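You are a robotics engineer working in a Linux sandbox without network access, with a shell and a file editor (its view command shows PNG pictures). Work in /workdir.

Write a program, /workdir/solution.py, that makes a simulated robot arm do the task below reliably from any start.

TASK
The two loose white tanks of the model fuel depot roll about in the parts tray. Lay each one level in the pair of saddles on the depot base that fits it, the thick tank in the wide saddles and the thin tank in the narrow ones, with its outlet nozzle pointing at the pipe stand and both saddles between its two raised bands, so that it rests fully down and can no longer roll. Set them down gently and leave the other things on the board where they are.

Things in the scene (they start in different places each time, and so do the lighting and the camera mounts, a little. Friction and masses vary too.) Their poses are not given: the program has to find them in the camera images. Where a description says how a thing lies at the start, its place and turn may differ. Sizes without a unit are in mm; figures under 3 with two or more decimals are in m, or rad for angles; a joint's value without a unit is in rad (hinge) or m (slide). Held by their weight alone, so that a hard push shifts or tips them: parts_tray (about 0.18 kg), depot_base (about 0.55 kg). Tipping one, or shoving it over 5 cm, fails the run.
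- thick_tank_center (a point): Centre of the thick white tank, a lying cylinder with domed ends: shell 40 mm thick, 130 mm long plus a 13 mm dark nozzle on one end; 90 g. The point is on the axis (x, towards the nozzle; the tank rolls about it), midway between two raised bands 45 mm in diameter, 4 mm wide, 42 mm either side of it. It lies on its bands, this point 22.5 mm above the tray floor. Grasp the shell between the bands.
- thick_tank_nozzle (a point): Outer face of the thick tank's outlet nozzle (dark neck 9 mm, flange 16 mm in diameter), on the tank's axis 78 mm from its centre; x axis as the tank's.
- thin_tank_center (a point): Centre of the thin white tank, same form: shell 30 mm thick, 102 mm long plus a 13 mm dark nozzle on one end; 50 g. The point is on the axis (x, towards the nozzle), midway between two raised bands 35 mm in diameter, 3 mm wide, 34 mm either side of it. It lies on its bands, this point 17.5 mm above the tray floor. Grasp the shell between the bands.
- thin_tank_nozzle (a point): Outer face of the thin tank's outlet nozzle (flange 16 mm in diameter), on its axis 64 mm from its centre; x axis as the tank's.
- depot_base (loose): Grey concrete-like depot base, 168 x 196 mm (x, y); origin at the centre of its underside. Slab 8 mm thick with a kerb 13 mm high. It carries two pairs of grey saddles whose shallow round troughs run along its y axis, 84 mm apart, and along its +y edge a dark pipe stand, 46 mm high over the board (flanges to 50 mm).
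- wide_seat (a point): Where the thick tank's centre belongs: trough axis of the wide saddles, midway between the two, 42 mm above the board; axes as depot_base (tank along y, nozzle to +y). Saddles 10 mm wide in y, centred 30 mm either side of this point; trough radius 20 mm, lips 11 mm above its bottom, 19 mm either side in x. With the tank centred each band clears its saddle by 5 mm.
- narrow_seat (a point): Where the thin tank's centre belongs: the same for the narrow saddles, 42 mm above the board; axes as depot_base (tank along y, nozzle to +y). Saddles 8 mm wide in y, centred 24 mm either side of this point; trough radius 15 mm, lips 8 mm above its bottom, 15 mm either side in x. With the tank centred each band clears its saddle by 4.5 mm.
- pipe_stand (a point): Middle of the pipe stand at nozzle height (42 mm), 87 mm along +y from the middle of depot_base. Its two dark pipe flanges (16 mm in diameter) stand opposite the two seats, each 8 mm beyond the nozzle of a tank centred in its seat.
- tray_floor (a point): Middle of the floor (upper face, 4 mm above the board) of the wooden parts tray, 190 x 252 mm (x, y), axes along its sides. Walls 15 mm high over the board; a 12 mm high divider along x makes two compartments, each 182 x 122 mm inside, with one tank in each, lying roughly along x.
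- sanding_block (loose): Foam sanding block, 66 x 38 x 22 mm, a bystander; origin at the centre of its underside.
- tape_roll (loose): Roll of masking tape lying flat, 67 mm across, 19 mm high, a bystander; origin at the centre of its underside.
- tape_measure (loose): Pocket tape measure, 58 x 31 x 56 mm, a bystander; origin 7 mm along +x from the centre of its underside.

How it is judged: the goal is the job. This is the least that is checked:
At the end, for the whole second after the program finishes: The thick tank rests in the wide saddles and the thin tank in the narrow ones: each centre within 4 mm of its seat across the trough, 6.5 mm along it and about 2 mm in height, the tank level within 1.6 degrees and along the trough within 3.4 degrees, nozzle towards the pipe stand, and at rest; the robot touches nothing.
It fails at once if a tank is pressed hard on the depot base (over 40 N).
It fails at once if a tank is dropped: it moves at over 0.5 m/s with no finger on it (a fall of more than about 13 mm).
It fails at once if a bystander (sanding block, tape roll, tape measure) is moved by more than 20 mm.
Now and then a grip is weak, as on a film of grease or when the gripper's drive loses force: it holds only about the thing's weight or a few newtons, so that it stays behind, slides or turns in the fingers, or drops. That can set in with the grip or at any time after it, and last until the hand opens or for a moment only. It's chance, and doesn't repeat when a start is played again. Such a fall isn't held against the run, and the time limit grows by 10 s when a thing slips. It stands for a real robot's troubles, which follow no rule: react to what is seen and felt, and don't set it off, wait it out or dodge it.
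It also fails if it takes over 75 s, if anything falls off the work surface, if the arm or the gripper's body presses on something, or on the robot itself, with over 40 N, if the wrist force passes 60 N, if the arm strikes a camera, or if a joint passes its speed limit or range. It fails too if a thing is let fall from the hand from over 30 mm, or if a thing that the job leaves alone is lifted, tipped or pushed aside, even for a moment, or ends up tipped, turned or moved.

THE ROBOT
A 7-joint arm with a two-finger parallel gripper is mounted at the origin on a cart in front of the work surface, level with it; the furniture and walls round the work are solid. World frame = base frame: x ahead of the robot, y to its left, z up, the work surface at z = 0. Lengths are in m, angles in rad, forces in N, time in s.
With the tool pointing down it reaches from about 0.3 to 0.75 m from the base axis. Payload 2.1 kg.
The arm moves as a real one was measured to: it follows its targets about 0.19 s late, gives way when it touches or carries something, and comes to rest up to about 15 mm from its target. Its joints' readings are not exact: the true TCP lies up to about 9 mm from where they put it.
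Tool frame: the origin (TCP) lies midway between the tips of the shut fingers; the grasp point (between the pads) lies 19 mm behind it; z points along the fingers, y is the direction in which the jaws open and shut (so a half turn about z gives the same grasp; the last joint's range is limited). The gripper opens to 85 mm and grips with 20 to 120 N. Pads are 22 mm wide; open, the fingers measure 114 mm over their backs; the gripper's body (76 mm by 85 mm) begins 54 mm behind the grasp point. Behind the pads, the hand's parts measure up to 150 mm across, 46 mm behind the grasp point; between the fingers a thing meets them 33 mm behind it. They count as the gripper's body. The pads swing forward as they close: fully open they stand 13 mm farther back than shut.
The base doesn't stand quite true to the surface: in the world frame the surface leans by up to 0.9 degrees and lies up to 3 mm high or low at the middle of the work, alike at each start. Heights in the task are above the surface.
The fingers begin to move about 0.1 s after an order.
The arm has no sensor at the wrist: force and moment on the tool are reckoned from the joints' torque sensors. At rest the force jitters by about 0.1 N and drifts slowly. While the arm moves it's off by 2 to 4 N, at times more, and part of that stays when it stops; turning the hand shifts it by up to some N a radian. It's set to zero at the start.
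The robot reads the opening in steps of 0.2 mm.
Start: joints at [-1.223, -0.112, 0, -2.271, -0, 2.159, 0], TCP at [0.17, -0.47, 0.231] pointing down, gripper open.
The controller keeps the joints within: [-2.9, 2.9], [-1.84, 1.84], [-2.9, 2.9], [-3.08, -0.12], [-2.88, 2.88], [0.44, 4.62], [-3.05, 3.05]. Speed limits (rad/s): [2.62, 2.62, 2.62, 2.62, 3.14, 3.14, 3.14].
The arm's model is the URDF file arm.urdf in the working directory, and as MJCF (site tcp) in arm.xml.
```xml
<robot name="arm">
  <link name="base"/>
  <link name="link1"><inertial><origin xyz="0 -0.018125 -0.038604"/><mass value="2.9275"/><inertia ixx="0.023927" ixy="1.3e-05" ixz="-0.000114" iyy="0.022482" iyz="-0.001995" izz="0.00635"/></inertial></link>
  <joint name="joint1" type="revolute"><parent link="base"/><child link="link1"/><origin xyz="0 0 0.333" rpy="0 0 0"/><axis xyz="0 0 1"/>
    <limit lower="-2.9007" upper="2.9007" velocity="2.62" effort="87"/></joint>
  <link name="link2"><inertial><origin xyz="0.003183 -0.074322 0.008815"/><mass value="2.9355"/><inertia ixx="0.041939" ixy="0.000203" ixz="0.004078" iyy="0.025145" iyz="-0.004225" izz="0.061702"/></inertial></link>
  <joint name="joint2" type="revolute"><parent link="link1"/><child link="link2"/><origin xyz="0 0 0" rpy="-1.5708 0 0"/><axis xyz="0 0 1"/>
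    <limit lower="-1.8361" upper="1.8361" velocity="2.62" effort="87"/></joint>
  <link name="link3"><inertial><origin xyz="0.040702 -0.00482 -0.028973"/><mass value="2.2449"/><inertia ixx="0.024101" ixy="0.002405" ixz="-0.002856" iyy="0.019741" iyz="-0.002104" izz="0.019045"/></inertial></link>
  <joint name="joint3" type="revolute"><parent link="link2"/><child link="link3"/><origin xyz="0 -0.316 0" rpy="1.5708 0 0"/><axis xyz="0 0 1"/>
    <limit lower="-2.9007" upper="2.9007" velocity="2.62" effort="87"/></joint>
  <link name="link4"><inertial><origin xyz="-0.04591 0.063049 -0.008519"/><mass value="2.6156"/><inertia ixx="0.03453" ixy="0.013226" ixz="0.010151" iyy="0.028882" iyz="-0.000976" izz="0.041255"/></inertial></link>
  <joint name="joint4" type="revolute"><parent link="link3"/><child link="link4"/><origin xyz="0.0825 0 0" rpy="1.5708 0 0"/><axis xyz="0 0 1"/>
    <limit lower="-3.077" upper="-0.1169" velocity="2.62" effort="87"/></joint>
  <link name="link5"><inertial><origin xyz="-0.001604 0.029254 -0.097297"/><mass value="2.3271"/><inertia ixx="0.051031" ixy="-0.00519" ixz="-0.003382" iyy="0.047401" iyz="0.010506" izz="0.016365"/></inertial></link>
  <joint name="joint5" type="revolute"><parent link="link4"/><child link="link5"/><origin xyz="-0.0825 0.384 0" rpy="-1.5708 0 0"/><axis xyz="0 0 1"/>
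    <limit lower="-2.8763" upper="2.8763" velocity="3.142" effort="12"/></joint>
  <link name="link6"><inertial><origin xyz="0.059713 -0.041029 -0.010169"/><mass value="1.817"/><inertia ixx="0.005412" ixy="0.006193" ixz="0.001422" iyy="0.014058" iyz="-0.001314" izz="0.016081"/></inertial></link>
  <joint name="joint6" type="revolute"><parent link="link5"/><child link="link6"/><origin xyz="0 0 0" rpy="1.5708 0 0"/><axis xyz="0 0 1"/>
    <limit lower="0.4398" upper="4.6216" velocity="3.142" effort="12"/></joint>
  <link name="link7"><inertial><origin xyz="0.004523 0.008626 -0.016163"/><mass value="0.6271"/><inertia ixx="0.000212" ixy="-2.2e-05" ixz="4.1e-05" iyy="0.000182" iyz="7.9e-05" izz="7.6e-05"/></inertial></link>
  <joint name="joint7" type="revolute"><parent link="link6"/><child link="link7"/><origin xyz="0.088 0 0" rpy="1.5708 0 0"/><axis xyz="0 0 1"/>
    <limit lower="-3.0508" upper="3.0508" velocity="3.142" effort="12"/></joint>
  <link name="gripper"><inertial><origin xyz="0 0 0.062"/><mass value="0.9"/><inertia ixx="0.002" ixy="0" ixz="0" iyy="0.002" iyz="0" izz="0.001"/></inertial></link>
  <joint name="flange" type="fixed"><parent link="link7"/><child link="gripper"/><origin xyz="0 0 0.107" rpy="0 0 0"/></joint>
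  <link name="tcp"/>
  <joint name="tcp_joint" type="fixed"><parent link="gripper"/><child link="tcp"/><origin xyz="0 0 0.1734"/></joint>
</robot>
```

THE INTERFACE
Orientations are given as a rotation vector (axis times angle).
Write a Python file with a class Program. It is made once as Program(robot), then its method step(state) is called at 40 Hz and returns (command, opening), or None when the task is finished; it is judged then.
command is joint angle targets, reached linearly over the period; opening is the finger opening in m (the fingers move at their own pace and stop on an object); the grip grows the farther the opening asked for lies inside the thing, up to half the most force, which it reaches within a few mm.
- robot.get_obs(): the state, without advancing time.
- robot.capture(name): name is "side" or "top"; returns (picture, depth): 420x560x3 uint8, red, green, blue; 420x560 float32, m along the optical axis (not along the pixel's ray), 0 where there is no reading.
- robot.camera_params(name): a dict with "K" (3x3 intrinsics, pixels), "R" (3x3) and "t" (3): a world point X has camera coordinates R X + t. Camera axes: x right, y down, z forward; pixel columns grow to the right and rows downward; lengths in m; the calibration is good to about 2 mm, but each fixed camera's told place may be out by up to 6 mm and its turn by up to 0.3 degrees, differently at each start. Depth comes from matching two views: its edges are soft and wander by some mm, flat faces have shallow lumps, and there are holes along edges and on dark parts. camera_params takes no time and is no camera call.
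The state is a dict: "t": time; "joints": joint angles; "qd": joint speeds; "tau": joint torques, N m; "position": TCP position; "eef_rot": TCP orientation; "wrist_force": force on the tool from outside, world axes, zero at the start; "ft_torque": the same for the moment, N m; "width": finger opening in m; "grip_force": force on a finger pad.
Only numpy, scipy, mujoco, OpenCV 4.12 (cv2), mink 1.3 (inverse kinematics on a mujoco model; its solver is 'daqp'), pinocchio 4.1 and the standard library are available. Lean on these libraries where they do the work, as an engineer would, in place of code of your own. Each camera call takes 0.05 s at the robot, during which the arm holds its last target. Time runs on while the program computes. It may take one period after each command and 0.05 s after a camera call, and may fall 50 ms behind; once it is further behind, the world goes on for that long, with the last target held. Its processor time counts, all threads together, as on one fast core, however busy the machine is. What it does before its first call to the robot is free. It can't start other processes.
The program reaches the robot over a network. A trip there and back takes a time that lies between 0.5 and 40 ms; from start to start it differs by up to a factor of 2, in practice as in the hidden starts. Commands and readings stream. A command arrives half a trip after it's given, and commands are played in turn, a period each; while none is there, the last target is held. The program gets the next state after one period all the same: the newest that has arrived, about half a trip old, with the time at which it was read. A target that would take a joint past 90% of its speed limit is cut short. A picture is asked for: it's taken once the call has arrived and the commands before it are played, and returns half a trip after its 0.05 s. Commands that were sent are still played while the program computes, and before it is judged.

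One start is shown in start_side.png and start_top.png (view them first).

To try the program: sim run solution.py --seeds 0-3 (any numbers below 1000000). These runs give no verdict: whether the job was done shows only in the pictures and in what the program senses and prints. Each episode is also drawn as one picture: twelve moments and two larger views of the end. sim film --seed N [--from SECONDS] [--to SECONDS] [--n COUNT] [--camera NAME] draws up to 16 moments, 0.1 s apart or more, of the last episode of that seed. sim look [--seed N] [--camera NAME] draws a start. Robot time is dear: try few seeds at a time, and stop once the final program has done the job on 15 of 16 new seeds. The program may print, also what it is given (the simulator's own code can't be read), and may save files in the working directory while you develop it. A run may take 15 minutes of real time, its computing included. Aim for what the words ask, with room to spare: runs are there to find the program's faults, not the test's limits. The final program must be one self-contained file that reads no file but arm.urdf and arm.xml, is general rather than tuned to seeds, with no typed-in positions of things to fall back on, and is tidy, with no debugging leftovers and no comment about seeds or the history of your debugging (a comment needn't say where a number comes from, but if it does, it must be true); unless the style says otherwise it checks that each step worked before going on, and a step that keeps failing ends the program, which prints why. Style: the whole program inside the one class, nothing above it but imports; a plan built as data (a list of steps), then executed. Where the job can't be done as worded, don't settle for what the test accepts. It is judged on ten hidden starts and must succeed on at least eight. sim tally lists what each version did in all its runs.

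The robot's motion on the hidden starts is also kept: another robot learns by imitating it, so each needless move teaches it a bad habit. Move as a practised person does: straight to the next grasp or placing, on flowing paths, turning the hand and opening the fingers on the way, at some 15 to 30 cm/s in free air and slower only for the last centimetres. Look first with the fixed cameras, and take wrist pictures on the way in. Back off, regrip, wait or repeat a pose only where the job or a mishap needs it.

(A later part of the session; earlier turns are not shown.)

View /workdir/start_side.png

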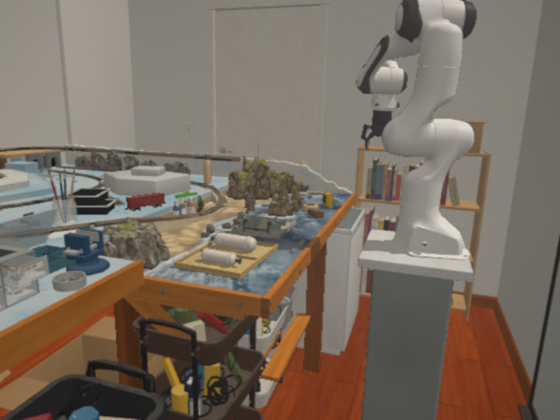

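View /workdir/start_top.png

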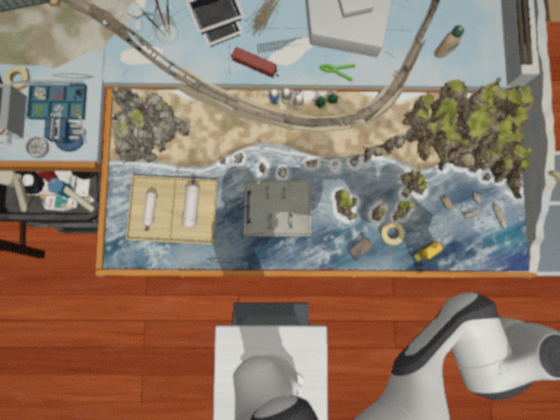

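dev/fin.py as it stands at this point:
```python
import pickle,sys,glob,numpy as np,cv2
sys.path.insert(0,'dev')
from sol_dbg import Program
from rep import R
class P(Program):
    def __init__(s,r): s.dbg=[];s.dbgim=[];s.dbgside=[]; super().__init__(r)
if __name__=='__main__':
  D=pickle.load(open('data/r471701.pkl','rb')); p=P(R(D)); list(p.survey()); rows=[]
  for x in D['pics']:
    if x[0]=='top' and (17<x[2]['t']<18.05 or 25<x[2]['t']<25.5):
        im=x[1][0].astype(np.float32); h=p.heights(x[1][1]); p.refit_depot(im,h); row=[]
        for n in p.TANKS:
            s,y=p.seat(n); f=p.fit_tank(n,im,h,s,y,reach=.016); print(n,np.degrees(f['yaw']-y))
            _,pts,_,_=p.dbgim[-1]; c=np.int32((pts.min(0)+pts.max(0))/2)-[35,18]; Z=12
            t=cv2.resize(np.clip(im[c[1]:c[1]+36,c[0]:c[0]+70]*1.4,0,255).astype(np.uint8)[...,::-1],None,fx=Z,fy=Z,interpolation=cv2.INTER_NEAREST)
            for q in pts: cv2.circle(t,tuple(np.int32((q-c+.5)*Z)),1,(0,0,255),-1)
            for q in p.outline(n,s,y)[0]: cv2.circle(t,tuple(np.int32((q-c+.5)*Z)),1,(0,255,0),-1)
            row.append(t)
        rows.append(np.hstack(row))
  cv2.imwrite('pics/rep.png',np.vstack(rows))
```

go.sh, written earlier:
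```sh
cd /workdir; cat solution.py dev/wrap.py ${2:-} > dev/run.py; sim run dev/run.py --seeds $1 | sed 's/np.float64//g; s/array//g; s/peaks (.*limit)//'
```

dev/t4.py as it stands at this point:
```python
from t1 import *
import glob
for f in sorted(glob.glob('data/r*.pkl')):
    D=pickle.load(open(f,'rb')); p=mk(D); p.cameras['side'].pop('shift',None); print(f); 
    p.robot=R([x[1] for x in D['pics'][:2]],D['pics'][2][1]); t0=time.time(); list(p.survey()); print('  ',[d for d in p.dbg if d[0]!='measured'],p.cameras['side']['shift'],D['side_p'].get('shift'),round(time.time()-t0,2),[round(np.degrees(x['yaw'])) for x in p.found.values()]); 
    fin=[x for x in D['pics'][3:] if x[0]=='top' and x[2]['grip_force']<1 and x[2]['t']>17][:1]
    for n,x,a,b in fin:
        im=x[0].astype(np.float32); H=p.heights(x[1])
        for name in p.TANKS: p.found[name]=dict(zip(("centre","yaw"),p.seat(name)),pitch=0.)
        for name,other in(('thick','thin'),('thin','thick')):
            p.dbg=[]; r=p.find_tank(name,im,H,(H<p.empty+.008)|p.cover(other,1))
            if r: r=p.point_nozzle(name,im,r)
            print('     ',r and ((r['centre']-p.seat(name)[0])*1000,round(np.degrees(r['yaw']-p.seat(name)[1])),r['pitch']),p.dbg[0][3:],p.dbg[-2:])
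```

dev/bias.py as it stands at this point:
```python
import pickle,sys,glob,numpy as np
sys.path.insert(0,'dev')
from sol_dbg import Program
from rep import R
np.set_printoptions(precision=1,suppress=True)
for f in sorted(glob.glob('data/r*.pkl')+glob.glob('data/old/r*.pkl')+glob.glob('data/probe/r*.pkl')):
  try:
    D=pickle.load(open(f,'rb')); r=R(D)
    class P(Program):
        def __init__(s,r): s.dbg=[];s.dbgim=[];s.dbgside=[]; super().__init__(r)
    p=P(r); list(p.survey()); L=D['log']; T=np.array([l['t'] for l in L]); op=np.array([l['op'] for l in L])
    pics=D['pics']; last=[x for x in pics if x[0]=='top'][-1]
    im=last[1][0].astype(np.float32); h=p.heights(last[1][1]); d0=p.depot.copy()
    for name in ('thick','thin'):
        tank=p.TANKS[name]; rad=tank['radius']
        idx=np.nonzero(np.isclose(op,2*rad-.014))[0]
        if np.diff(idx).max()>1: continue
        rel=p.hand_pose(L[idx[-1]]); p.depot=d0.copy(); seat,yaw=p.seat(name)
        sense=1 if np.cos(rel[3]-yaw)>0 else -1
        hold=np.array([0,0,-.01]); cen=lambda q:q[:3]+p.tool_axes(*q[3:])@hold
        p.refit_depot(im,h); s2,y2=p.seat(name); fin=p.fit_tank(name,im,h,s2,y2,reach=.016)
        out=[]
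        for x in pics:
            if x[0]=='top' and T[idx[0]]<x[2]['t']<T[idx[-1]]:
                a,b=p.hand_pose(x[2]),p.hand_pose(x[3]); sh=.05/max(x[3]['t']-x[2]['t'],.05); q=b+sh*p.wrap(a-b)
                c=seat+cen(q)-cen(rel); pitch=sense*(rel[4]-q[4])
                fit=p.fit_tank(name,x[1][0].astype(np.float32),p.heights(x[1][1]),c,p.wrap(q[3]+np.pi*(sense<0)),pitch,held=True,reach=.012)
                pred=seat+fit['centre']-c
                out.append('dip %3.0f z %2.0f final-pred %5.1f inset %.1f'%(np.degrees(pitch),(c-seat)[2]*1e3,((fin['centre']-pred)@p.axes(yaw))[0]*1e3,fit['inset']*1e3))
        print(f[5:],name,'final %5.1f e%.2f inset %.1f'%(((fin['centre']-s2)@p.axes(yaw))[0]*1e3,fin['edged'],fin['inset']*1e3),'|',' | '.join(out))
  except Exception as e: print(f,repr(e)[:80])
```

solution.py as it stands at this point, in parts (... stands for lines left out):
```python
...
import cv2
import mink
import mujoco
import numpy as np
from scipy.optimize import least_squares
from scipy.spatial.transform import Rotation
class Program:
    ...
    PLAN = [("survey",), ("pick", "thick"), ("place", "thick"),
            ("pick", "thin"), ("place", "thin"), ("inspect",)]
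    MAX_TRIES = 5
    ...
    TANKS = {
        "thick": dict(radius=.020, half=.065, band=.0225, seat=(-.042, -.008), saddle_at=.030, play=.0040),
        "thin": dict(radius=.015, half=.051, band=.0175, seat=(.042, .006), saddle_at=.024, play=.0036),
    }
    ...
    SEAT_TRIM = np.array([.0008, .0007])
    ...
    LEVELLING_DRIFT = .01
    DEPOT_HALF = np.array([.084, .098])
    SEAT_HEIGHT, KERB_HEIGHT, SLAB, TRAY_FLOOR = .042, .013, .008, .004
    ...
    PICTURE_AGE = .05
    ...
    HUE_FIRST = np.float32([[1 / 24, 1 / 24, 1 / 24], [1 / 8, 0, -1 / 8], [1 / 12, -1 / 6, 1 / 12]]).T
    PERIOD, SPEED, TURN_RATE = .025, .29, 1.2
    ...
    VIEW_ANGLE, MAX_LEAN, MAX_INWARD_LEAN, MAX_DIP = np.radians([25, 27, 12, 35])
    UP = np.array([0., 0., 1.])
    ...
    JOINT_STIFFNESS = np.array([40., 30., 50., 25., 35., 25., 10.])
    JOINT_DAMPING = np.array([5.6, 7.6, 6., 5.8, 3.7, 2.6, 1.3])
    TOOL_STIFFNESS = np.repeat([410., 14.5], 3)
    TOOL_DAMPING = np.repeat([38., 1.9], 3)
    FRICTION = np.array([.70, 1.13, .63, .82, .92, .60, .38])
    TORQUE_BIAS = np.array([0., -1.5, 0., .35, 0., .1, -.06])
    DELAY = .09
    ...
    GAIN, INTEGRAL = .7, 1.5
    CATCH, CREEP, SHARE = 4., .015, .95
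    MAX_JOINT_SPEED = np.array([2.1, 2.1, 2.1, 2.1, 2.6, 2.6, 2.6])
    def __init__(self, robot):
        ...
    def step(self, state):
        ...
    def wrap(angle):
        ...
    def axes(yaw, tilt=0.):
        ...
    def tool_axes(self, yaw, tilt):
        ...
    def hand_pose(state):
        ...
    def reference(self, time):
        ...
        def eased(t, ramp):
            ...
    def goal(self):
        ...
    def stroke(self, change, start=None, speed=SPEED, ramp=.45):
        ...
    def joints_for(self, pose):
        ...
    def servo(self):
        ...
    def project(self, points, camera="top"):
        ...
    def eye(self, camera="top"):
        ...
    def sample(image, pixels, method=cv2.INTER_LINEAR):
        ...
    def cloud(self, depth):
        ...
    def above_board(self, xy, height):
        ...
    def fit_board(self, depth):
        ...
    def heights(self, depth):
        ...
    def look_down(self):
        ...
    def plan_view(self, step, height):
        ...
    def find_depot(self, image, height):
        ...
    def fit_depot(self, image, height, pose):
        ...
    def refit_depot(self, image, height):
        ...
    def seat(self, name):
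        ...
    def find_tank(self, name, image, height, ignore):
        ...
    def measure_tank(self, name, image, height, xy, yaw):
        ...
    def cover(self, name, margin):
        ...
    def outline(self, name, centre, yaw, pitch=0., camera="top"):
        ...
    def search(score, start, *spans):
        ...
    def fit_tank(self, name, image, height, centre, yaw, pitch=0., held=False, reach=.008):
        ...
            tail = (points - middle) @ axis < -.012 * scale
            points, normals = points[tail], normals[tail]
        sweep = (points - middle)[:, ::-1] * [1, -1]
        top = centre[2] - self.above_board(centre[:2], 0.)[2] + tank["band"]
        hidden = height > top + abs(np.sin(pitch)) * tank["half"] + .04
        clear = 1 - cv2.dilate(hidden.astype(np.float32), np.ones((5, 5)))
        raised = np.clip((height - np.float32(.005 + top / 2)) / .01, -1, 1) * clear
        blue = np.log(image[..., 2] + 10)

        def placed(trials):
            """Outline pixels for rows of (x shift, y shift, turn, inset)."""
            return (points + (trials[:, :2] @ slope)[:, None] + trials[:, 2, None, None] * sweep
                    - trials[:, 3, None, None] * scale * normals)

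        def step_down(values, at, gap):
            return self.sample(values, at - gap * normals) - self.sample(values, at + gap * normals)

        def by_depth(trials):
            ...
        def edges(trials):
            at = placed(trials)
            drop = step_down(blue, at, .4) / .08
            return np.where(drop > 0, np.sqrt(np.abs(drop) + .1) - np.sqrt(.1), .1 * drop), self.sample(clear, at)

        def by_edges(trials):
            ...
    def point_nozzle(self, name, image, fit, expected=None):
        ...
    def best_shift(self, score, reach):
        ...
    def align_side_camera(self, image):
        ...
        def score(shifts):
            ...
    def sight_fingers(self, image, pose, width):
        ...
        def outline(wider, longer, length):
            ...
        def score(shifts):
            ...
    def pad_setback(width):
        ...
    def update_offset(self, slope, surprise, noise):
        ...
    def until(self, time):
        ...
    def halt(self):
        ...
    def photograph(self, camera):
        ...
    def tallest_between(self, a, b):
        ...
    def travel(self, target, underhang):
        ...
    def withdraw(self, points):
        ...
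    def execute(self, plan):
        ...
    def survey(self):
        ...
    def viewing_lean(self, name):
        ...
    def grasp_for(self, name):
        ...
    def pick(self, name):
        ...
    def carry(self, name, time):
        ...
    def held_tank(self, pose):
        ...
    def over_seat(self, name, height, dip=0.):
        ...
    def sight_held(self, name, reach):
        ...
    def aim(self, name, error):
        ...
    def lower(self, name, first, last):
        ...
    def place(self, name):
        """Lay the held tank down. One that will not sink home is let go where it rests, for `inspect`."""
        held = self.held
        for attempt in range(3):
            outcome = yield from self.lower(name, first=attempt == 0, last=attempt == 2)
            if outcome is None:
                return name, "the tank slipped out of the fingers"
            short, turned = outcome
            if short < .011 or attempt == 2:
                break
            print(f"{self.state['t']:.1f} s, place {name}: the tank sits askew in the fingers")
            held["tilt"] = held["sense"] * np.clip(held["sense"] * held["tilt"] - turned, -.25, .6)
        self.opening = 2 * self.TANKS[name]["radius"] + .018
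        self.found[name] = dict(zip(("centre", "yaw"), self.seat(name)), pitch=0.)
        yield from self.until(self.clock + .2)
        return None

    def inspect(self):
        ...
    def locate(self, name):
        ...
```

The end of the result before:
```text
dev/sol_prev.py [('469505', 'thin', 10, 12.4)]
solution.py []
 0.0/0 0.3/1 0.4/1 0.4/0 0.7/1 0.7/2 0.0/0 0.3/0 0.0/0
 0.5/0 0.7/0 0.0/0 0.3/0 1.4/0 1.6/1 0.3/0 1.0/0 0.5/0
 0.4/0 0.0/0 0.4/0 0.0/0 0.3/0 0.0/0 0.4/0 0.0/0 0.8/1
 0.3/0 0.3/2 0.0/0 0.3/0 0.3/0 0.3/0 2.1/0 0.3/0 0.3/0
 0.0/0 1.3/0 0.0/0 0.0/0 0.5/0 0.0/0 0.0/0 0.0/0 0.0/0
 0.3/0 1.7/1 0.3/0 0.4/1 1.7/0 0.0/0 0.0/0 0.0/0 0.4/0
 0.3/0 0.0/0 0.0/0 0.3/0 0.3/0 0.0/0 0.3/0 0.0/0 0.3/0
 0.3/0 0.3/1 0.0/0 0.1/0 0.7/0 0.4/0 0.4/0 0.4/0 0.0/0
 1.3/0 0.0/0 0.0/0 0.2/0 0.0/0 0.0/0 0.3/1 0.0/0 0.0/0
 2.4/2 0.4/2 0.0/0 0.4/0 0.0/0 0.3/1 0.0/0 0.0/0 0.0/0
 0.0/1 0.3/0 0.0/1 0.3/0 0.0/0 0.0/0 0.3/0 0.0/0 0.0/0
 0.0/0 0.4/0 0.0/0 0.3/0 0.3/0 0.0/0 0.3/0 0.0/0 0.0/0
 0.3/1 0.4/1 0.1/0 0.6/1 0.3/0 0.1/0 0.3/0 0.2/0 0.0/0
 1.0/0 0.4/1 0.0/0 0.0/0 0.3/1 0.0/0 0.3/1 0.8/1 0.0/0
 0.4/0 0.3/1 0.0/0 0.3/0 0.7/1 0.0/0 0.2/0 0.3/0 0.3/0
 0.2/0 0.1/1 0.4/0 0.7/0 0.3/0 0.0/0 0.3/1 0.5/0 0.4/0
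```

```bash
cd /workdir && sed -i 's/place {name}: the tank sits askew in the fingers/place {name}: the tank is askew or off its seat; aiming again/' solution.py dev/sol_dbg.py && md5sum solution.py && awk 'length>120' solution.py; sim run solution.py --seeds 120-125 | sed 's/peaks (.*limit)//'
```

```text
5db9318f53c841a747fca255d49b7761  solution.py
seed 120: ran (20.36 s, 0.72 s of it while the program computed)
  : {'wrist_N': 4.9, 'joint_speed': 0.67}
  printed:
    The thick tank shows -0.7 mm along and 0.3 mm across from its seat, 0.6 degrees askew.
    The thin tank shows 0.3 mm along and -0.4 mm across from its seat, -0.3 degrees askew.
    Both tanks lie in their saddles.
seed 121: ran (19.76 s, 0.82 s of it while the program computed)
  : {'wrist_N': 4.28, 'joint_speed': 0.64}
  printed:
    The thick tank shows 2.0 mm along and 0.6 mm across from its seat, 0.3 degrees askew.
    The thin tank shows 1.7 mm along and -0.4 mm across from its seat, 0.3 degrees askew.
    Both tanks lie in their saddles.
seed 122: ran (20.08 s, 0.82 s of it while the program computed)
  : {'wrist_N': 3.97, 'joint_speed': 0.65}
  printed:
    The thick tank shows 2.3 mm along and -0.5 mm across from its seat, -1.4 degrees askew.
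    The thin tank shows -0.3 mm along and 0.3 mm across from its seat, 0.0 degrees askew.
    Both tanks lie in their saddles.
seed 123: ran (33.77 s, 1.38 s of it while the program computed)
  : {'wrist_N': 5.65, 'joint_speed': 0.64}
  printed:
    The thick tank shows 4.3 mm along and 0.3 mm across from its seat, -1.4 degrees askew.
    17.0 s, inspect: the thick tank is not down in its saddles
    The thick tank shows -2.7 mm along and 0.2 mm across from its seat, -0.3 degrees askew.
    The thin tank shows 6.5 mm along and -0.4 mm across from its seat, 0.0 degrees askew.
    25.2 s, inspect: the thin tank is not down in its saddles
    The thick tank shows -2.4 mm along and 0.3 mm across from its seat, -2.0 degrees askew.
    The thin tank shows 3.5 mm along and -0.5 mm across from its seat, -2.2 degrees askew.
    Both tanks lie in their saddles.
seed 124: ran (20.29 s, 0.81 s of it while the program computed)
  : {'wrist_N': 4.03, 'joint_speed': 0.67}
  printed:
    The thick tank shows -1.3 mm along and -0.3 mm across from its seat, -0.6 degrees askew.
    The thin tank shows 0.3 mm along and 0.3 mm across from its seat, -0.6 degrees askew.
    Both tanks lie in their saddles.
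seed 125: ran (19.79 s, 0.75 s of it while the program computed)
  : {'wrist_N': 5.31, 'joint_speed': 0.37}
  printed:
    The thick tank shows 2.0 mm along and 0.3 mm across from its seat, -0.5 degrees askew.
    The thin tank shows 0.4 mm along and -0.3 mm across from its seat, -1.4 degrees askew.
    Both tanks lie in their saddles.
seed 120 drawn, picture: /workdir/pics/film_65_120.png
seed 121 drawn, picture: /workdir/pics/film_65_121.png
seed 122 drawn, picture: /workdir/pics/film_65_122.png
seed 123 drawn, picture: /workdir/pics/film_65_123.png
seed 124 drawn, picture: /workdir/pics/film_65_124.png
seed 125 drawn, picture: /workdir/pics/film_65_125.png
6 run
```

```bash
cd /workdir && SRC=dev/sol_dbg.py bash dev/go.sh 123 | grep -v "0.0 ('measured"
```

View /workdir/pics/film_65_123.png

```text
seed 123: ran (55.28 s, 2.81 s of it while the program computed)
  : {'wrist_N': 8.08, 'joint_speed': 0.64}
  printed:
    3.3 ('fingers', ([-1.6, -0.4]), 0.96)
    6.8 ('held', ([-8.7,  7.4,  0. ]), 'seat', ([ 6. , 10.1, 42.9]), (0.85), (0.95), (1.0), 'raised', 5)
    7.2 ('held', ([-2. ,  2.6,  0. ]), 'seat', ([ 2.6,  4.5, 28. ]), (0.93), (0.97), (1.0), 'raised', 4)
    8.2 ('touch', (0.1), (3.0), 'noise', (0.8))
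    10.6 ('fingers', ([ 0.6, -0.4]), 0.97)
    14.2 ('held', ([-5.3,  0.4,  0. ]), 'seat', ([-0.1,  5.6, 42.4]), (0.85), (0.9), (1.0), 'raised', 2)
    14.6 ('held', ([-1. ,  2.7,  0. ]), 'seat', ([ 2.3,  1.6, 27.8]), (0.77), (0.89), (1.0), 'raised', 2)
    15.6 ('touch', (-1.0), (2.6), 'noise', (1.0))
    17.5 s, inspect: the thick tank is not down in its saddles
    17.5 ('depot moved', ([0.7, 0.1, 0.6])) ('nozzle', ([ 0.61, -0.35])) ('thick', 'along 5.7 across 0.1 yaw 0.1 edged 1.00 depth 0.87')
    18.8 ('depot moved', ([-0. , -0.2,  1.6])) ('measured', ([440.3, 232.7,  38.8]), (1.44), (-0.04), 1) ('measured', ([440.3, 232.8,  38.9]), (1.44), (-0.04), -1) ('measured', ([436.4, 199.9,  38.6]), (1.46), (0.21), -2) ('thick', [((1.0), (0.77), (1.04)), ((1.0), (0.77), (1.04)), ((0.72), (0.36), (0.62))])
    19.1 ('depot moved', ([-0.1,  0.2,  0.8])) ('measured', ([440.7, 233. ,  38.8]), (1.44), (0.0), 4) ('measured', ([439.7, 230.9,  38.7]), (1.43), (-0.0), 2) ('measured', ([443. , 239.4,  38.2]), (1.46), (-0.15), 11) ('thick', [((1.0), (0.79), (1.05)), ((0.99), (0.83), (1.02)), ((0.96), (0.57), (0.89))]) ('nozzle', ([ 0.45, -0.23]))
    23.0 ('depot moved', ([-1.8,  0.1, -9.1])) ('held', ([-5.3,  3.4,  0. ]), 'seat', ([ 2.5,  3.8, 48.2]), (0.88), (0.76), (1.0), 'raised', 3)
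    23.4 ('depot moved', ([ 0.1,  0.1, -1.6])) ('held', ([-0.3, -0.3,  0. ]), 'seat', ([-1.7,  0.8, 26.3]), (0.97), (0.72), (1.0), 'raised', 2)
    24.2 ('touch', (2.8), (2.7), 'noise', (0.6))
    25.8 s, inspect: the thin tank is not down in its saddles
    25.8 ('depot moved', ([-0.3, -0. ,  5.4])) ('nozzle', ([ 0.5, -0.2])) ('thick', 'along 0.0 across 0.0 yaw 0.0 edged 1.00 depth 0.78') ('nozzle', ([ 0.59, -0.32])) ('thin', 'along 5.8 across -0.2 yaw 0.3 edged 1.00 depth 0.81') ('depot moved', ([ 0.1, -0. , -1. ])) ('measured', ([524.3, 236. ,  38.7]), (1.42), (0.09), 3) ('measured', ([525.2, 244.8,  39.8]), (1.45), (-0.21), 17) ('measured', ([524.4, 236. ,  38.5]), (1.42), (0.15), 1) ('thin', [((1.0), (0.87), (1.05)), ((1.0), (0.58), (0.78)), ((1.0), (0.87), (1.05))])
    26.2 ('depot moved', ([-0. , -0.1, -0.5])) ('measured', ([524. , 236.3,  38.7]), (1.42), (0.04), 6) ('measured', ([524. , 235.6,  38.5]), (1.42), (0.33), 2) ('measured', ([523.3, 275.7,  31.2]), (1.75), (-0.77), 9) ('thin', [((1.0), (0.87), (1.03)), ((1.0), (0.87), (1.02)), ((0.73), (0.3), (0.54))]) ('nozzle', ([ 0.54, -0.29]))
    27.6 ('fingers', ([-0.2, -0.4]), 0.98)
    29.2 s, place thin: the tank slipped out of the fingers
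    31.1 ('depot moved', ([-0.2,  0.2,  0.1])) ('measured', ([524.3, 236. ,  38.7]), (1.41), (0.02), 4) ('measured', ([525. , 238.8,  38.8]), (1.46), (-0.22), 2) ('measured', ([524.3, 236.3,  38.5]), (1.42), (0.18), 3) ('thin', [((1.0), (0.77), (1.01)), ((1.0), (0.65), (0.96)), ((1.0), (0.77), (1.01))])
    31.3 ('depot moved', ([ 0. , -0. ,  0.7])) ('measured', ([524.9, 236.9,  38.7]), (1.45), (0.05), 4) ('measured', ([524.7, 236.4,  38.8]), (1.45), (0.03), 3) ('measured', ([525.6, 236.6,  38.5]), (1.46), (0.02), 3) ('thin', [((1.0), (0.85), (1.01)), ((1.0), (0.86), (1.01)), ((1.0), (0.83), (1.01))]) ('nozzle', ([ 0.58, -0.4 ]))
    32.7 ('fingers', ([0.2, 0.2]), 0.98)
    35.3 ('depot moved', None) ('held', ([-5.4, -1.7,  0. ]), 'seat', ([-1.9,  4.9, 49. ]), (0.69), (0.79), (1.0), 'raised', -1)
    35.7 ('depot moved', None) ('held', ([-0.3, -2.6,  0. ]), 'seat', ([-3.2,  0.5, 26.9]), (0.82), (0.91), (1.0), 'raised', 0)
    36.4 ('touch', (3.6), (3.1), 'noise', (0.9))
    38.3 s, inspect: the thin tank is not down in its saddles
    38.3 ('depot moved', ([0.1, 0.2, 0.9])) ('nozzle', ([ 0.45, -0.24])) ('thick', 'along -0.7 across -0.1 yaw -0.6 edged 1.00 depth 0.84') ('nozzle', ([ 0.35, -0.38])) ('thin', 'along 4.2 across -0.9 yaw -1.1 edged 1.00 depth 0.81') ('depot moved', ([ 0.1, -0.2, -1.1])) ('measured', ([524.3, 234. ,  38.6]), (1.41), (0.19), 2) ('measured', ([525. , 236.4,  38.8]), (1.43), (0.02), 6) ('measured', ([524.1, 234.4,  38.5]), (1.42), (0.11), 0) ('thin', [((1.0), (0.85), (1.01)), ((1.0), (0.75), (0.98)), ((0.99), (0.85), (1.01))])
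    38.6 ('depot moved', ([-0.1,  0.1, -1.3])) ('measured', ([524. , 234.3,  38.6]), (1.41), (0.02), 5) ('measured', ([524.4, 234.6,  38.5]), (1.41), (0.12), 4) ('measured', ([531.6, 263.6,  31.1]), (1.37), (-0.56), 9) ('thin', [((0.98), (0.78), (1.0)), ((0.99), (0.75), (1.01)), ((0.68), (0.33), (0.6))]) ('nozzle', ([ 0.44, -0.4 ]))
    40.0 ('fingers', ([-0.4, -0.2]), 0.98)
    42.6 ('depot moved', None) ('held', ([-3.7, -4.3,  0. ]), 'seat', ([-4.4,  2.9, 49.4]), (0.69), (0.94), (1.0), 'raised', -1)
    43.0 ('depot moved', None) ('held', ([ 2. , -0.3,  0. ]), 'seat', ([-1.1, -1.8, 26.4]), (0.94), (0.9), (1.0), 'raised', -1)
    43.8 ('touch', (2.4), (2.6), 'noise', (1.4))
    45.7 s, inspect: the thin tank is not down in its saddles
    45.7 ('depot moved', ([ 0.3, -0.1, -0.5])) ('nozzle', ([ 0.48, -0.2 ])) ('thick', 'along -2.0 across -0.3 yaw -1.5 edged 1.00 depth 0.78') ('nozzle', ([ 0.4 , -0.37])) ('thin', 'along 5.8 across -1.2 yaw -0.6 edged 1.00 depth 0.83') ('depot moved', ([ 0.1, -0.1,  1. ])) ('measured', ([526. , 236.3,  38.6]), (1.46), (0.1), 0) ('measured', ([524.4, 238.7,  38.8]), (1.5), (0.15), -1) ('measured', ([524.6, 233.6,  38.5]), (1.41), (0.09), -1) ('thin', [((1.0), (0.75), (1.01)), ((0.97), (0.77), (0.92)), ((0.98), (0.81), (0.92))])
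    46.0 ('depot moved', ([-0. ,  0.2, -0.6])) ('measured', ([526.3, 236. ,  38.6]), (1.44), (0.1), 4) ('measured', ([525.4, 236.1,  38.8]), (1.41), (-0.05), 6) ('measured', ([525.7, 235.9,  38.5]), (1.42), (0.09), 3) ('thin', [((1.0), (0.75), (1.01)), ((1.0), (0.77), (1.0)), ((1.0), (0.78), (1.0))]) ('nozzle', ([ 0.34, -0.4 ]))
    47.4 ('fingers', ([-0.2,  0.4]), 0.98)
    50.1 ('depot moved', None) ('held', ([-2.6, -4.6,  0. ]), 'seat', ([-4.5,  1.8, 49.3]), (0.71), (0.87), (1.0), 'raised', -1)
    50.5 ('depot moved', None) ('held', ([2., 0., 0.]), 'seat', ([-1.4, -2. , 27. ]), (0.74), (0.88), (1.0), 'raised', 0)
    51.9 ('touch', (-6.2), (10.8), 'noise', (2.1))
    53.8 s, inspect: the thin tank is not down in its saddles
    Giving up: this keeps failing.
    53.8 ('depot moved', ([ 1.3, -0.2, -3.2])) ('nozzle', ([ 0.51, -0.2 ])) ('thick', 'along -2.7 across 0.2 yaw -1.1 edged 0.97 depth 0.82') ('nozzle', ([ 0.42, -0.4 ])) ('thin', 'along 4.8 across -1.3 yaw -0.3 edged 1.00 depth 0.75')
    id 450084 offset [  5.1 -11.5   0.9] depot [0.482 0.23  6.143]
seed 123 drawn, picture: /workdir/pics/film_66_123.png
1 run
```

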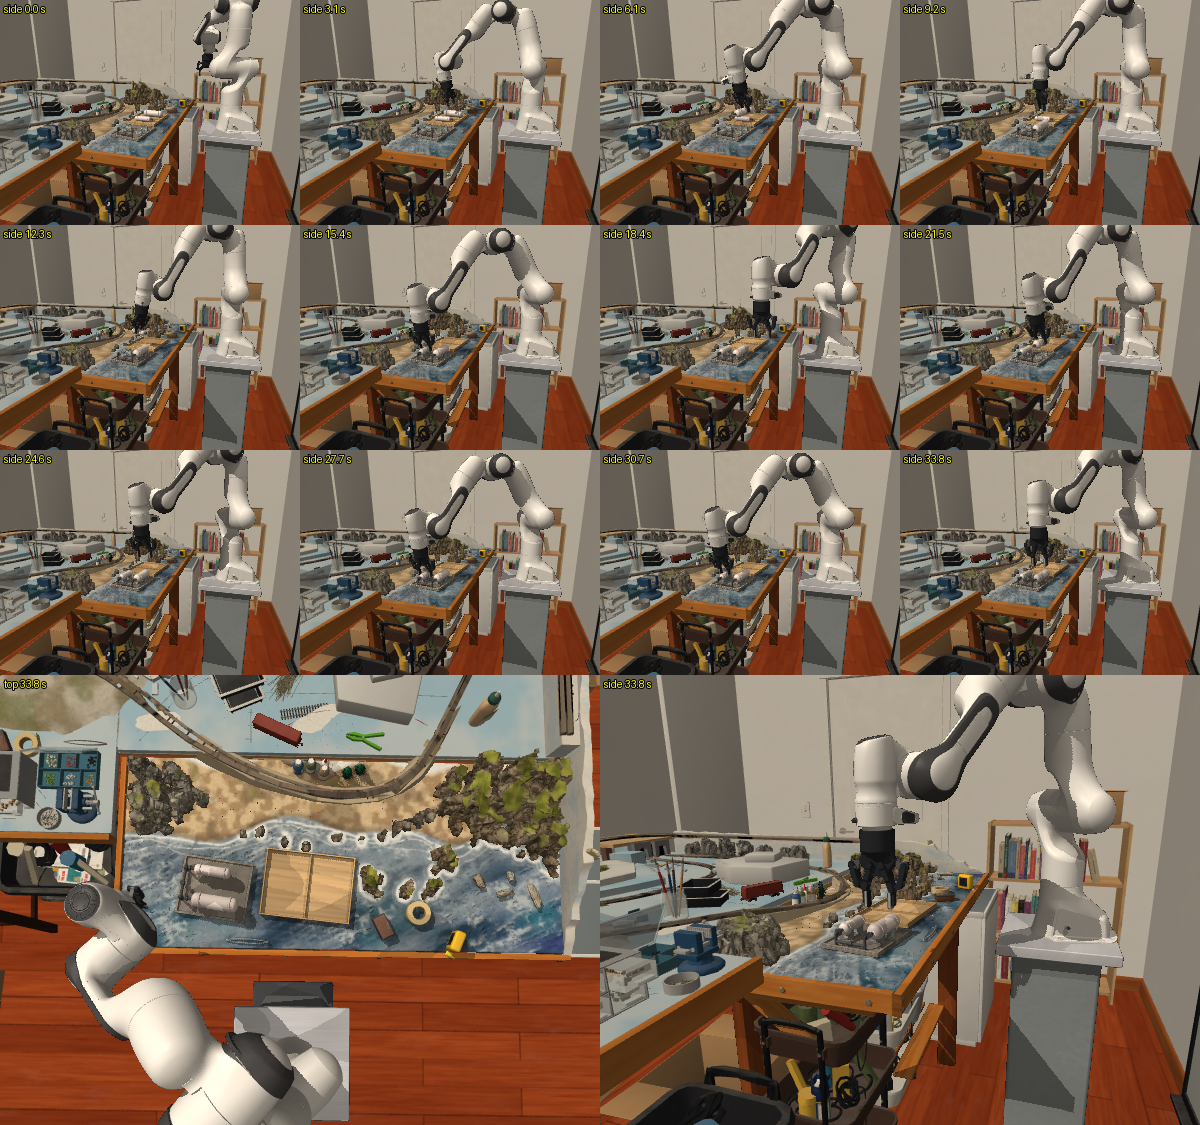

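```bash
cd /workdir && cat > dev/fin2.py <<'E'
import pickle,sys,glob,numpy as np,cv2
sys.path.insert(0,'dev')
from fin import P,R
H=pickle.load(open('dev/held.pk','rb'))
D=pickle.load(open('data/r450084.pkl','rb')); p=P(R(D)); list(p.survey()); rows=[]
for x in D['pics']:
    if x[0]=='top' and (7<x[2]['t']<7.3 or 14.4<x[2]['t']<14.7 or 17<x[2]['t']<17.6 or 25<x[2]['t']<25.9):
        im=x[1][0].astype(np.float32); h=p.heights(x[1][1]); row=[]
        for n in p.TANKS:
            s,y=p.seat(n); f=p.fit_tank(n,im,h,s,y,reach=.016)
            _,pts,_,_=p.dbgim[-1]; c=np.int32(p.project(s))-[42,13]; Z=10
            t=cv2.resize(np.clip(im[c[1]:c[1]+26,c[0]:c[0]+80]*1.2,0,255).astype(np.uint8)[...,::-1],None,fx=Z,fy=Z,interpolation=cv2.INTER_NEAREST)
            if x[2]['t']>16:
              for q in pts[::2]: cv2.circle(t,tuple(np.int32((q-c+.5)*Z)),1,(0,0,255),-1)
              for q in p.outline(n,s,y)[0][::2]: cv2.circle(t,tuple(np.int32((q-c+.5)*Z)),1,(0,255,0),-1)
              for d in (0,.013,.021): cv2.circle(t,tuple(np.int32((p.project(s+p.axes(y)[:,0]*(p.TANKS[n]['half']+d))-c+.5)*Z)),3,(0,255,255),-1)
            row.append(t)
        rows.append(np.hstack(row))
cv2.imwrite('pics/rep.png',np.vstack(rows))
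E
python dev/fin2.py
```

View /workdir/pics/rep.png

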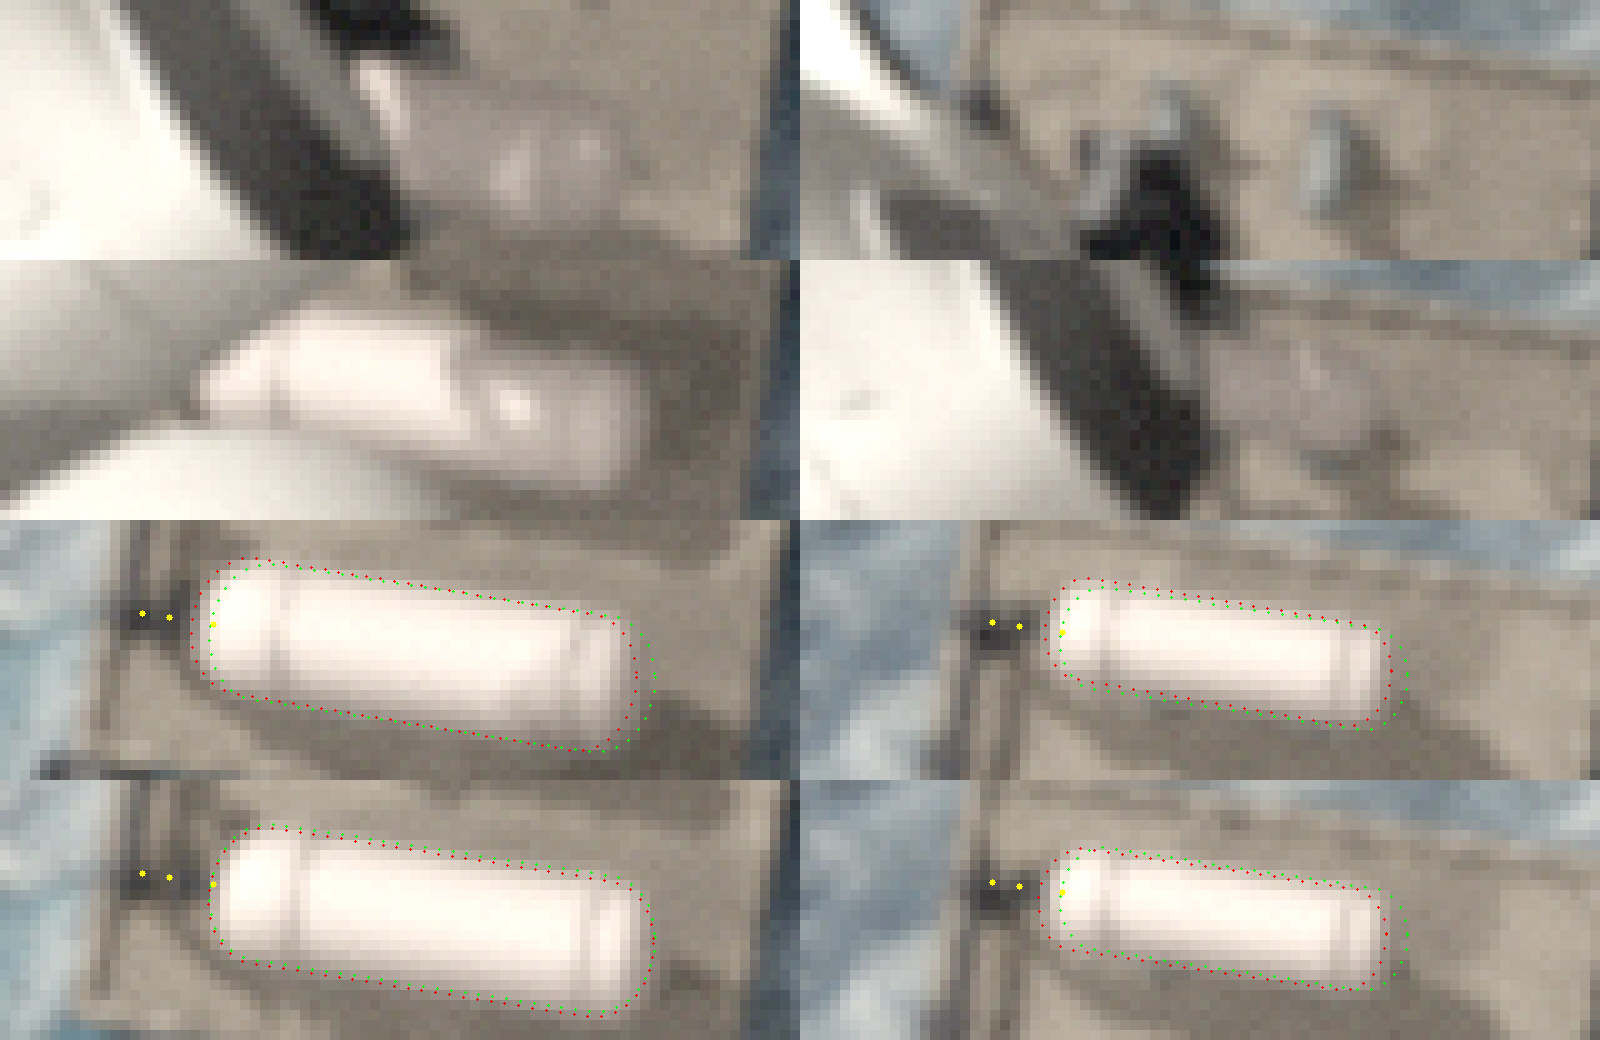

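```bash
cd /workdir && cat > dev/held3.py <<'E'
import pickle,sys,glob,numpy as np,cv2,os
sys.path.insert(0,'dev')
from fin import P,R
out=[]
for f in sorted(glob.glob('data/r*.pkl')+glob.glob('data/old/r*.pkl')+glob.glob('data/probe/r*.pkl')):
    D=pickle.load(open(f,'rb'))
    try: p=P(R(D)); list(p.survey())
    except Exception as e: print(f,repr(e)[:50]); continue
    L=D['log']; T=np.array([l['t'] for l in L]); op=np.array([l['op'] for l in L]); d0=p.depot.copy()
    tops=[x for x in D['pics'] if x[0]=='top']
    for name in ('thick','thin'):
        idx=np.nonzero(np.isclose(op,2*p.TANKS[name]['radius']-.014))[0]
        segs=np.split(idx,np.nonzero(np.diff(idx)>1)[0]+1)
        for si,seg in enumerate(segs):
            p.depot=d0.copy()
            rel=p.hand_pose(L[seg[-1]]); seat,yaw=p.seat(name); sense=1 if np.cos(rel[3]-yaw)>0 else -1
            cen=lambda q:q[:3]+p.tool_axes(*q[3:])@[0,0,-.01]
            if np.linalg.norm(cen(rel)-seat)>.025 or 'probe' in f: continue
            tn=T[segs[si+1][0]] if si+1<len(segs) else 1e9
            fin=None
            for x in tops:
                if T[seg[-1]]<x[2]['t']<tn and x[2]['position'][2]>.125:
                    im=x[1][0].astype(np.float32); h=p.heights(x[1][1]); ft=p.fit_tank(name,im,h,seat,yaw,reach=.016)
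                    if ft['edged']>.9 and ft['showing']>.95 and ft['depth']>.6: fin=(im,h,ft['centre']); break
            if fin is None: continue
            looks=[x for x in tops if T[seg[0]]<x[2]['t']<T[seg[-1]]][-2:]
            for x in looks:
                a,b=p.hand_pose(x[2]),p.hand_pose(x[3]); q=b+.05/max(x[3]['t']-x[2]['t'],.05)*p.wrap(a-b); pitch=sense*(rel[4]-q[4])
                c=fin[2]+cen(q)-cen(rel)-.01*pitch*p.axes(yaw)[:,0]
                out.append(dict(f=f[-10:-4],cam=D['top_p'],board=p.board,name=name,im=x[1][0].astype(np.float32),h=p.heights(x[1][1]),c=c,yaw=p.wrap(q[3]+np.pi*(sense<0)),pitch=pitch,fin=fin,seat=seat,syaw=yaw))
pickle.dump(out,open('dev/held3.pk','wb')); print(len(out))
tiles=[]
for o in out:
    p.cameras={'top':o['cam']}; p.board=o['board']
    ft=p.fit_tank(o['name'],o['im'],o['h'],o['c'],o['yaw'],o['pitch'],held=True,reach=.012); e=(ft['centre']-o['c'])@p.axes(o['yaw'])*1e3
    pts=p.dbgim[-1][1]; c=np.int32((pts.min(0)+pts.max(0))/2)-[14,12]; Z=6
    crop=o['im'][c[1]:c[1]+24,c[0]:c[0]+32]; 
    t=cv2.resize(np.clip(crop*1.2,0,255).astype(np.uint8)[...,::-1],None,fx=Z,fy=Z,interpolation=cv2.INTER_NEAREST)
    for q in pts[::2]: cv2.circle(t,tuple(np.int32((q-c+.5)*Z)),1,(0,0,255),-1)
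    cv2.putText(t,'%s %.1f s%.2f i%.1f'%(o['f'][2:],e[0],ft['strength'],ft['inset']*1e3),(2,12),0,.42,(0,255,255),1); tiles.append(t)
while len(tiles)%10: tiles.append(tiles[0]*0)
cv2.imwrite('pics/rep.png',np.vstack([np.hstack(tiles[i:i+10]) for i in range(0,len(tiles),10)]))
E
python dev/held3.py
```

View /workdir/pics/rep.png

```text
99
```

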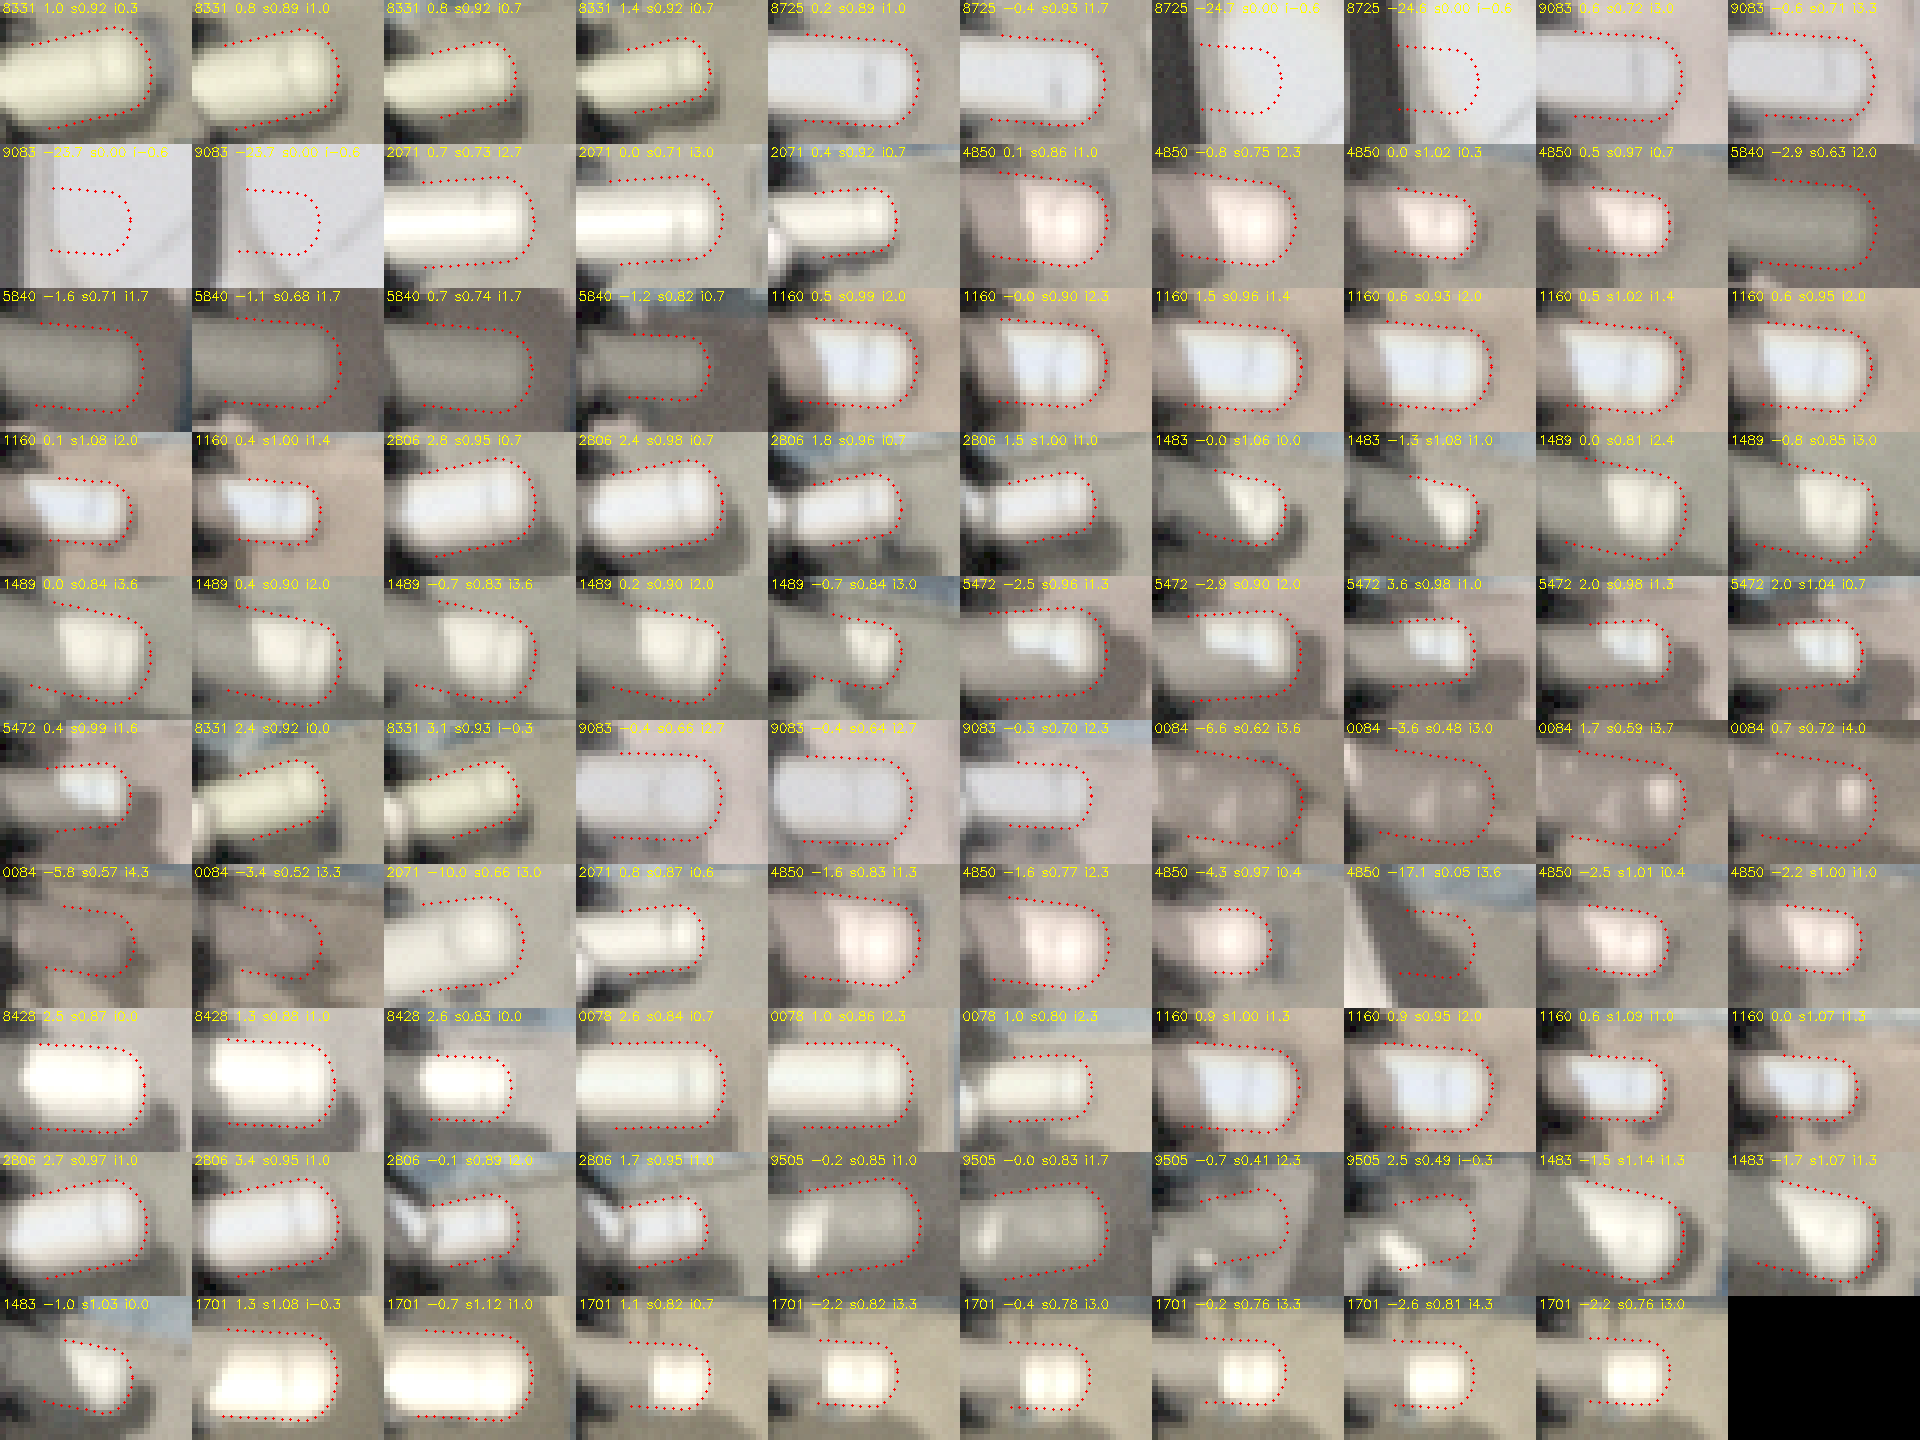

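```bash
cd /workdir && cat > dev/held4.py <<'E'
import pickle,numpy as np,cv2
H=[o for o in pickle.load(open('dev/held3.pk','rb'))]
src=open('dev/sol_dbg.py').read()
def make(s):
    g={}; exec(s,g); p=g['Program'].__new__(g['Program']); p.dbgim=[]; return p
def hue(k,sig):
    s=src.replace("        blue = np.log(image[..., 2] + 10)\n","""        blue = np.log(image[..., 2] + 10)
        lg=np.log(image+10); hues=cv2.GaussianBlur(lg-lg.mean(2,keepdims=True),(0,0),%s)
        at0=points+0
"""%sig)
    s=s.replace("            return np.where(drop > 0, np.sqrt(np.abs(drop) + .1) - np.sqrt(.1), .1 * drop), self","            st=step_down(hues,at,.7); hs=np.linalg.norm((st*weights[:,None]).sum(1),axis=1)[:,None]/.02\n            return np.where(drop > 0, np.sqrt(np.abs(drop) + .1) - np.sqrt(.1), .1 * drop)+%s*hs, self"%k)
    return s
V={'base':src,'hue.3':hue(.3,.5),'hue.7':hue(.7,.5),'hue1.5':hue(1.5,.5)}
keep=None
for n,s in V.items():
    p=make(s); E=[]
    for o in H:
        p.cameras={'top':o['cam']}; p.board=o['board']; rng=np.random.default_rng(0)
        im,h,c0=o['fin']; fin=p.fit_tank(o['name'],im,h,o['seat'],o['syaw'],reach=.016); c=o['c']+fin['centre']-c0
        ft=p.fit_tank(o['name'],o['im'],o['h'],c,o['yaw'],o['pitch'],held=True,reach=.012); e=(ft['centre']-c)@p.axes(o['yaw'])*1e3
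        E.append((e[0],ft['inset']*1e3,ft['strength'],(ft['rough']@p.axes(o['yaw'])[:2,0])*1e3,e[1],((fin['centre']-o['seat'])@p.axes(o['syaw']))[0]*1e3)); p.dbgim.clear()
    E=np.array(E)
    if keep is None: keep=abs(E[:,0])<9
    K=E[keep]; print(n,'mean %.2f sd %.2f max %.1f across sd %.2f'%(K[:,0].mean(),K[:,0].std(),abs(K[:,0]).max(),K[:,4].std()),'0084',E[[o['f']=='450084' for o in H]][:,[0,5]].T.round(1).tolist())
    for cols in ([1],[3],[1,3]):
        A=np.c_[K[:,cols],np.ones(len(K))]; b=np.linalg.lstsq(A,K[:,0],rcond=None)[0]; r=K[:,0]-A@b; print('   ',cols,b.round(2),'sd %.2f max %.1f'%(r.std(),abs(r).max()))
E
python dev/held4.py
```

```text
base mean -0.00 sd 1.85 max 6.6 across sd 1.56 0084 [[-6.6, -3.6, 1.7, 0.7, -5.8, -3.4], [5.5, 5.5, 0.1, 0.1, 4.9, 4.9]]
    [1] [-0.79  1.3 ] sd 1.63 max 5.3
    [3] [-0.28 -0.03] sd 1.72 max 5.9
    [1, 3] [-0.67 -0.2   1.1 ] sd 1.56 max 5.4
hue.3 mean -0.19 sd 1.76 max 6.0 across sd 1.56 0084 [[-6.0, -3.0, -0.0, -0.1, -4.7, -4.6], [4.1, 4.1, -0.2, -0.2, 4.6, 4.6]]
    [1] [-0.48  0.69] sd 1.64 max 6.1
    [3] [-0.28 -0.13] sd 1.60 max 5.7
    [1, 3] [-0.38 -0.24  0.55] sd 1.52 max 6.0
hue.7 mean -0.36 sd 2.02 max 6.4 across sd 1.81 0084 [[-5.1, -3.1, -0.3, -4.4, -4.7, -5.0], [3.9, 3.9, -0.2, -0.2, 4.6, 4.6]]
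    [1] [-0.31  0.29] sd 1.94 max 5.7
    [3] [-0.35 -0.27] sd 1.75 max 5.3
    [1, 3] [-0.23 -0.33  0.2 ] sd 1.71 max 5.7
hue1.5 mean -0.08 sd 2.53 max 7.6 across sd 2.31 0084 [[-4.1, -4.0, -2.3, -4.4, -4.0, -4.3], [3.6, 3.6, -0.5, -0.5, 3.9, 3.9]]
    [1] [-0.03 -0.01] sd 2.53 max 7.5
    [3] [-0.5   0.06] sd 1.96 max 6.7
    [1, 3] [-0.06 -0.5   0.18] sd 1.96 max 6.7
```

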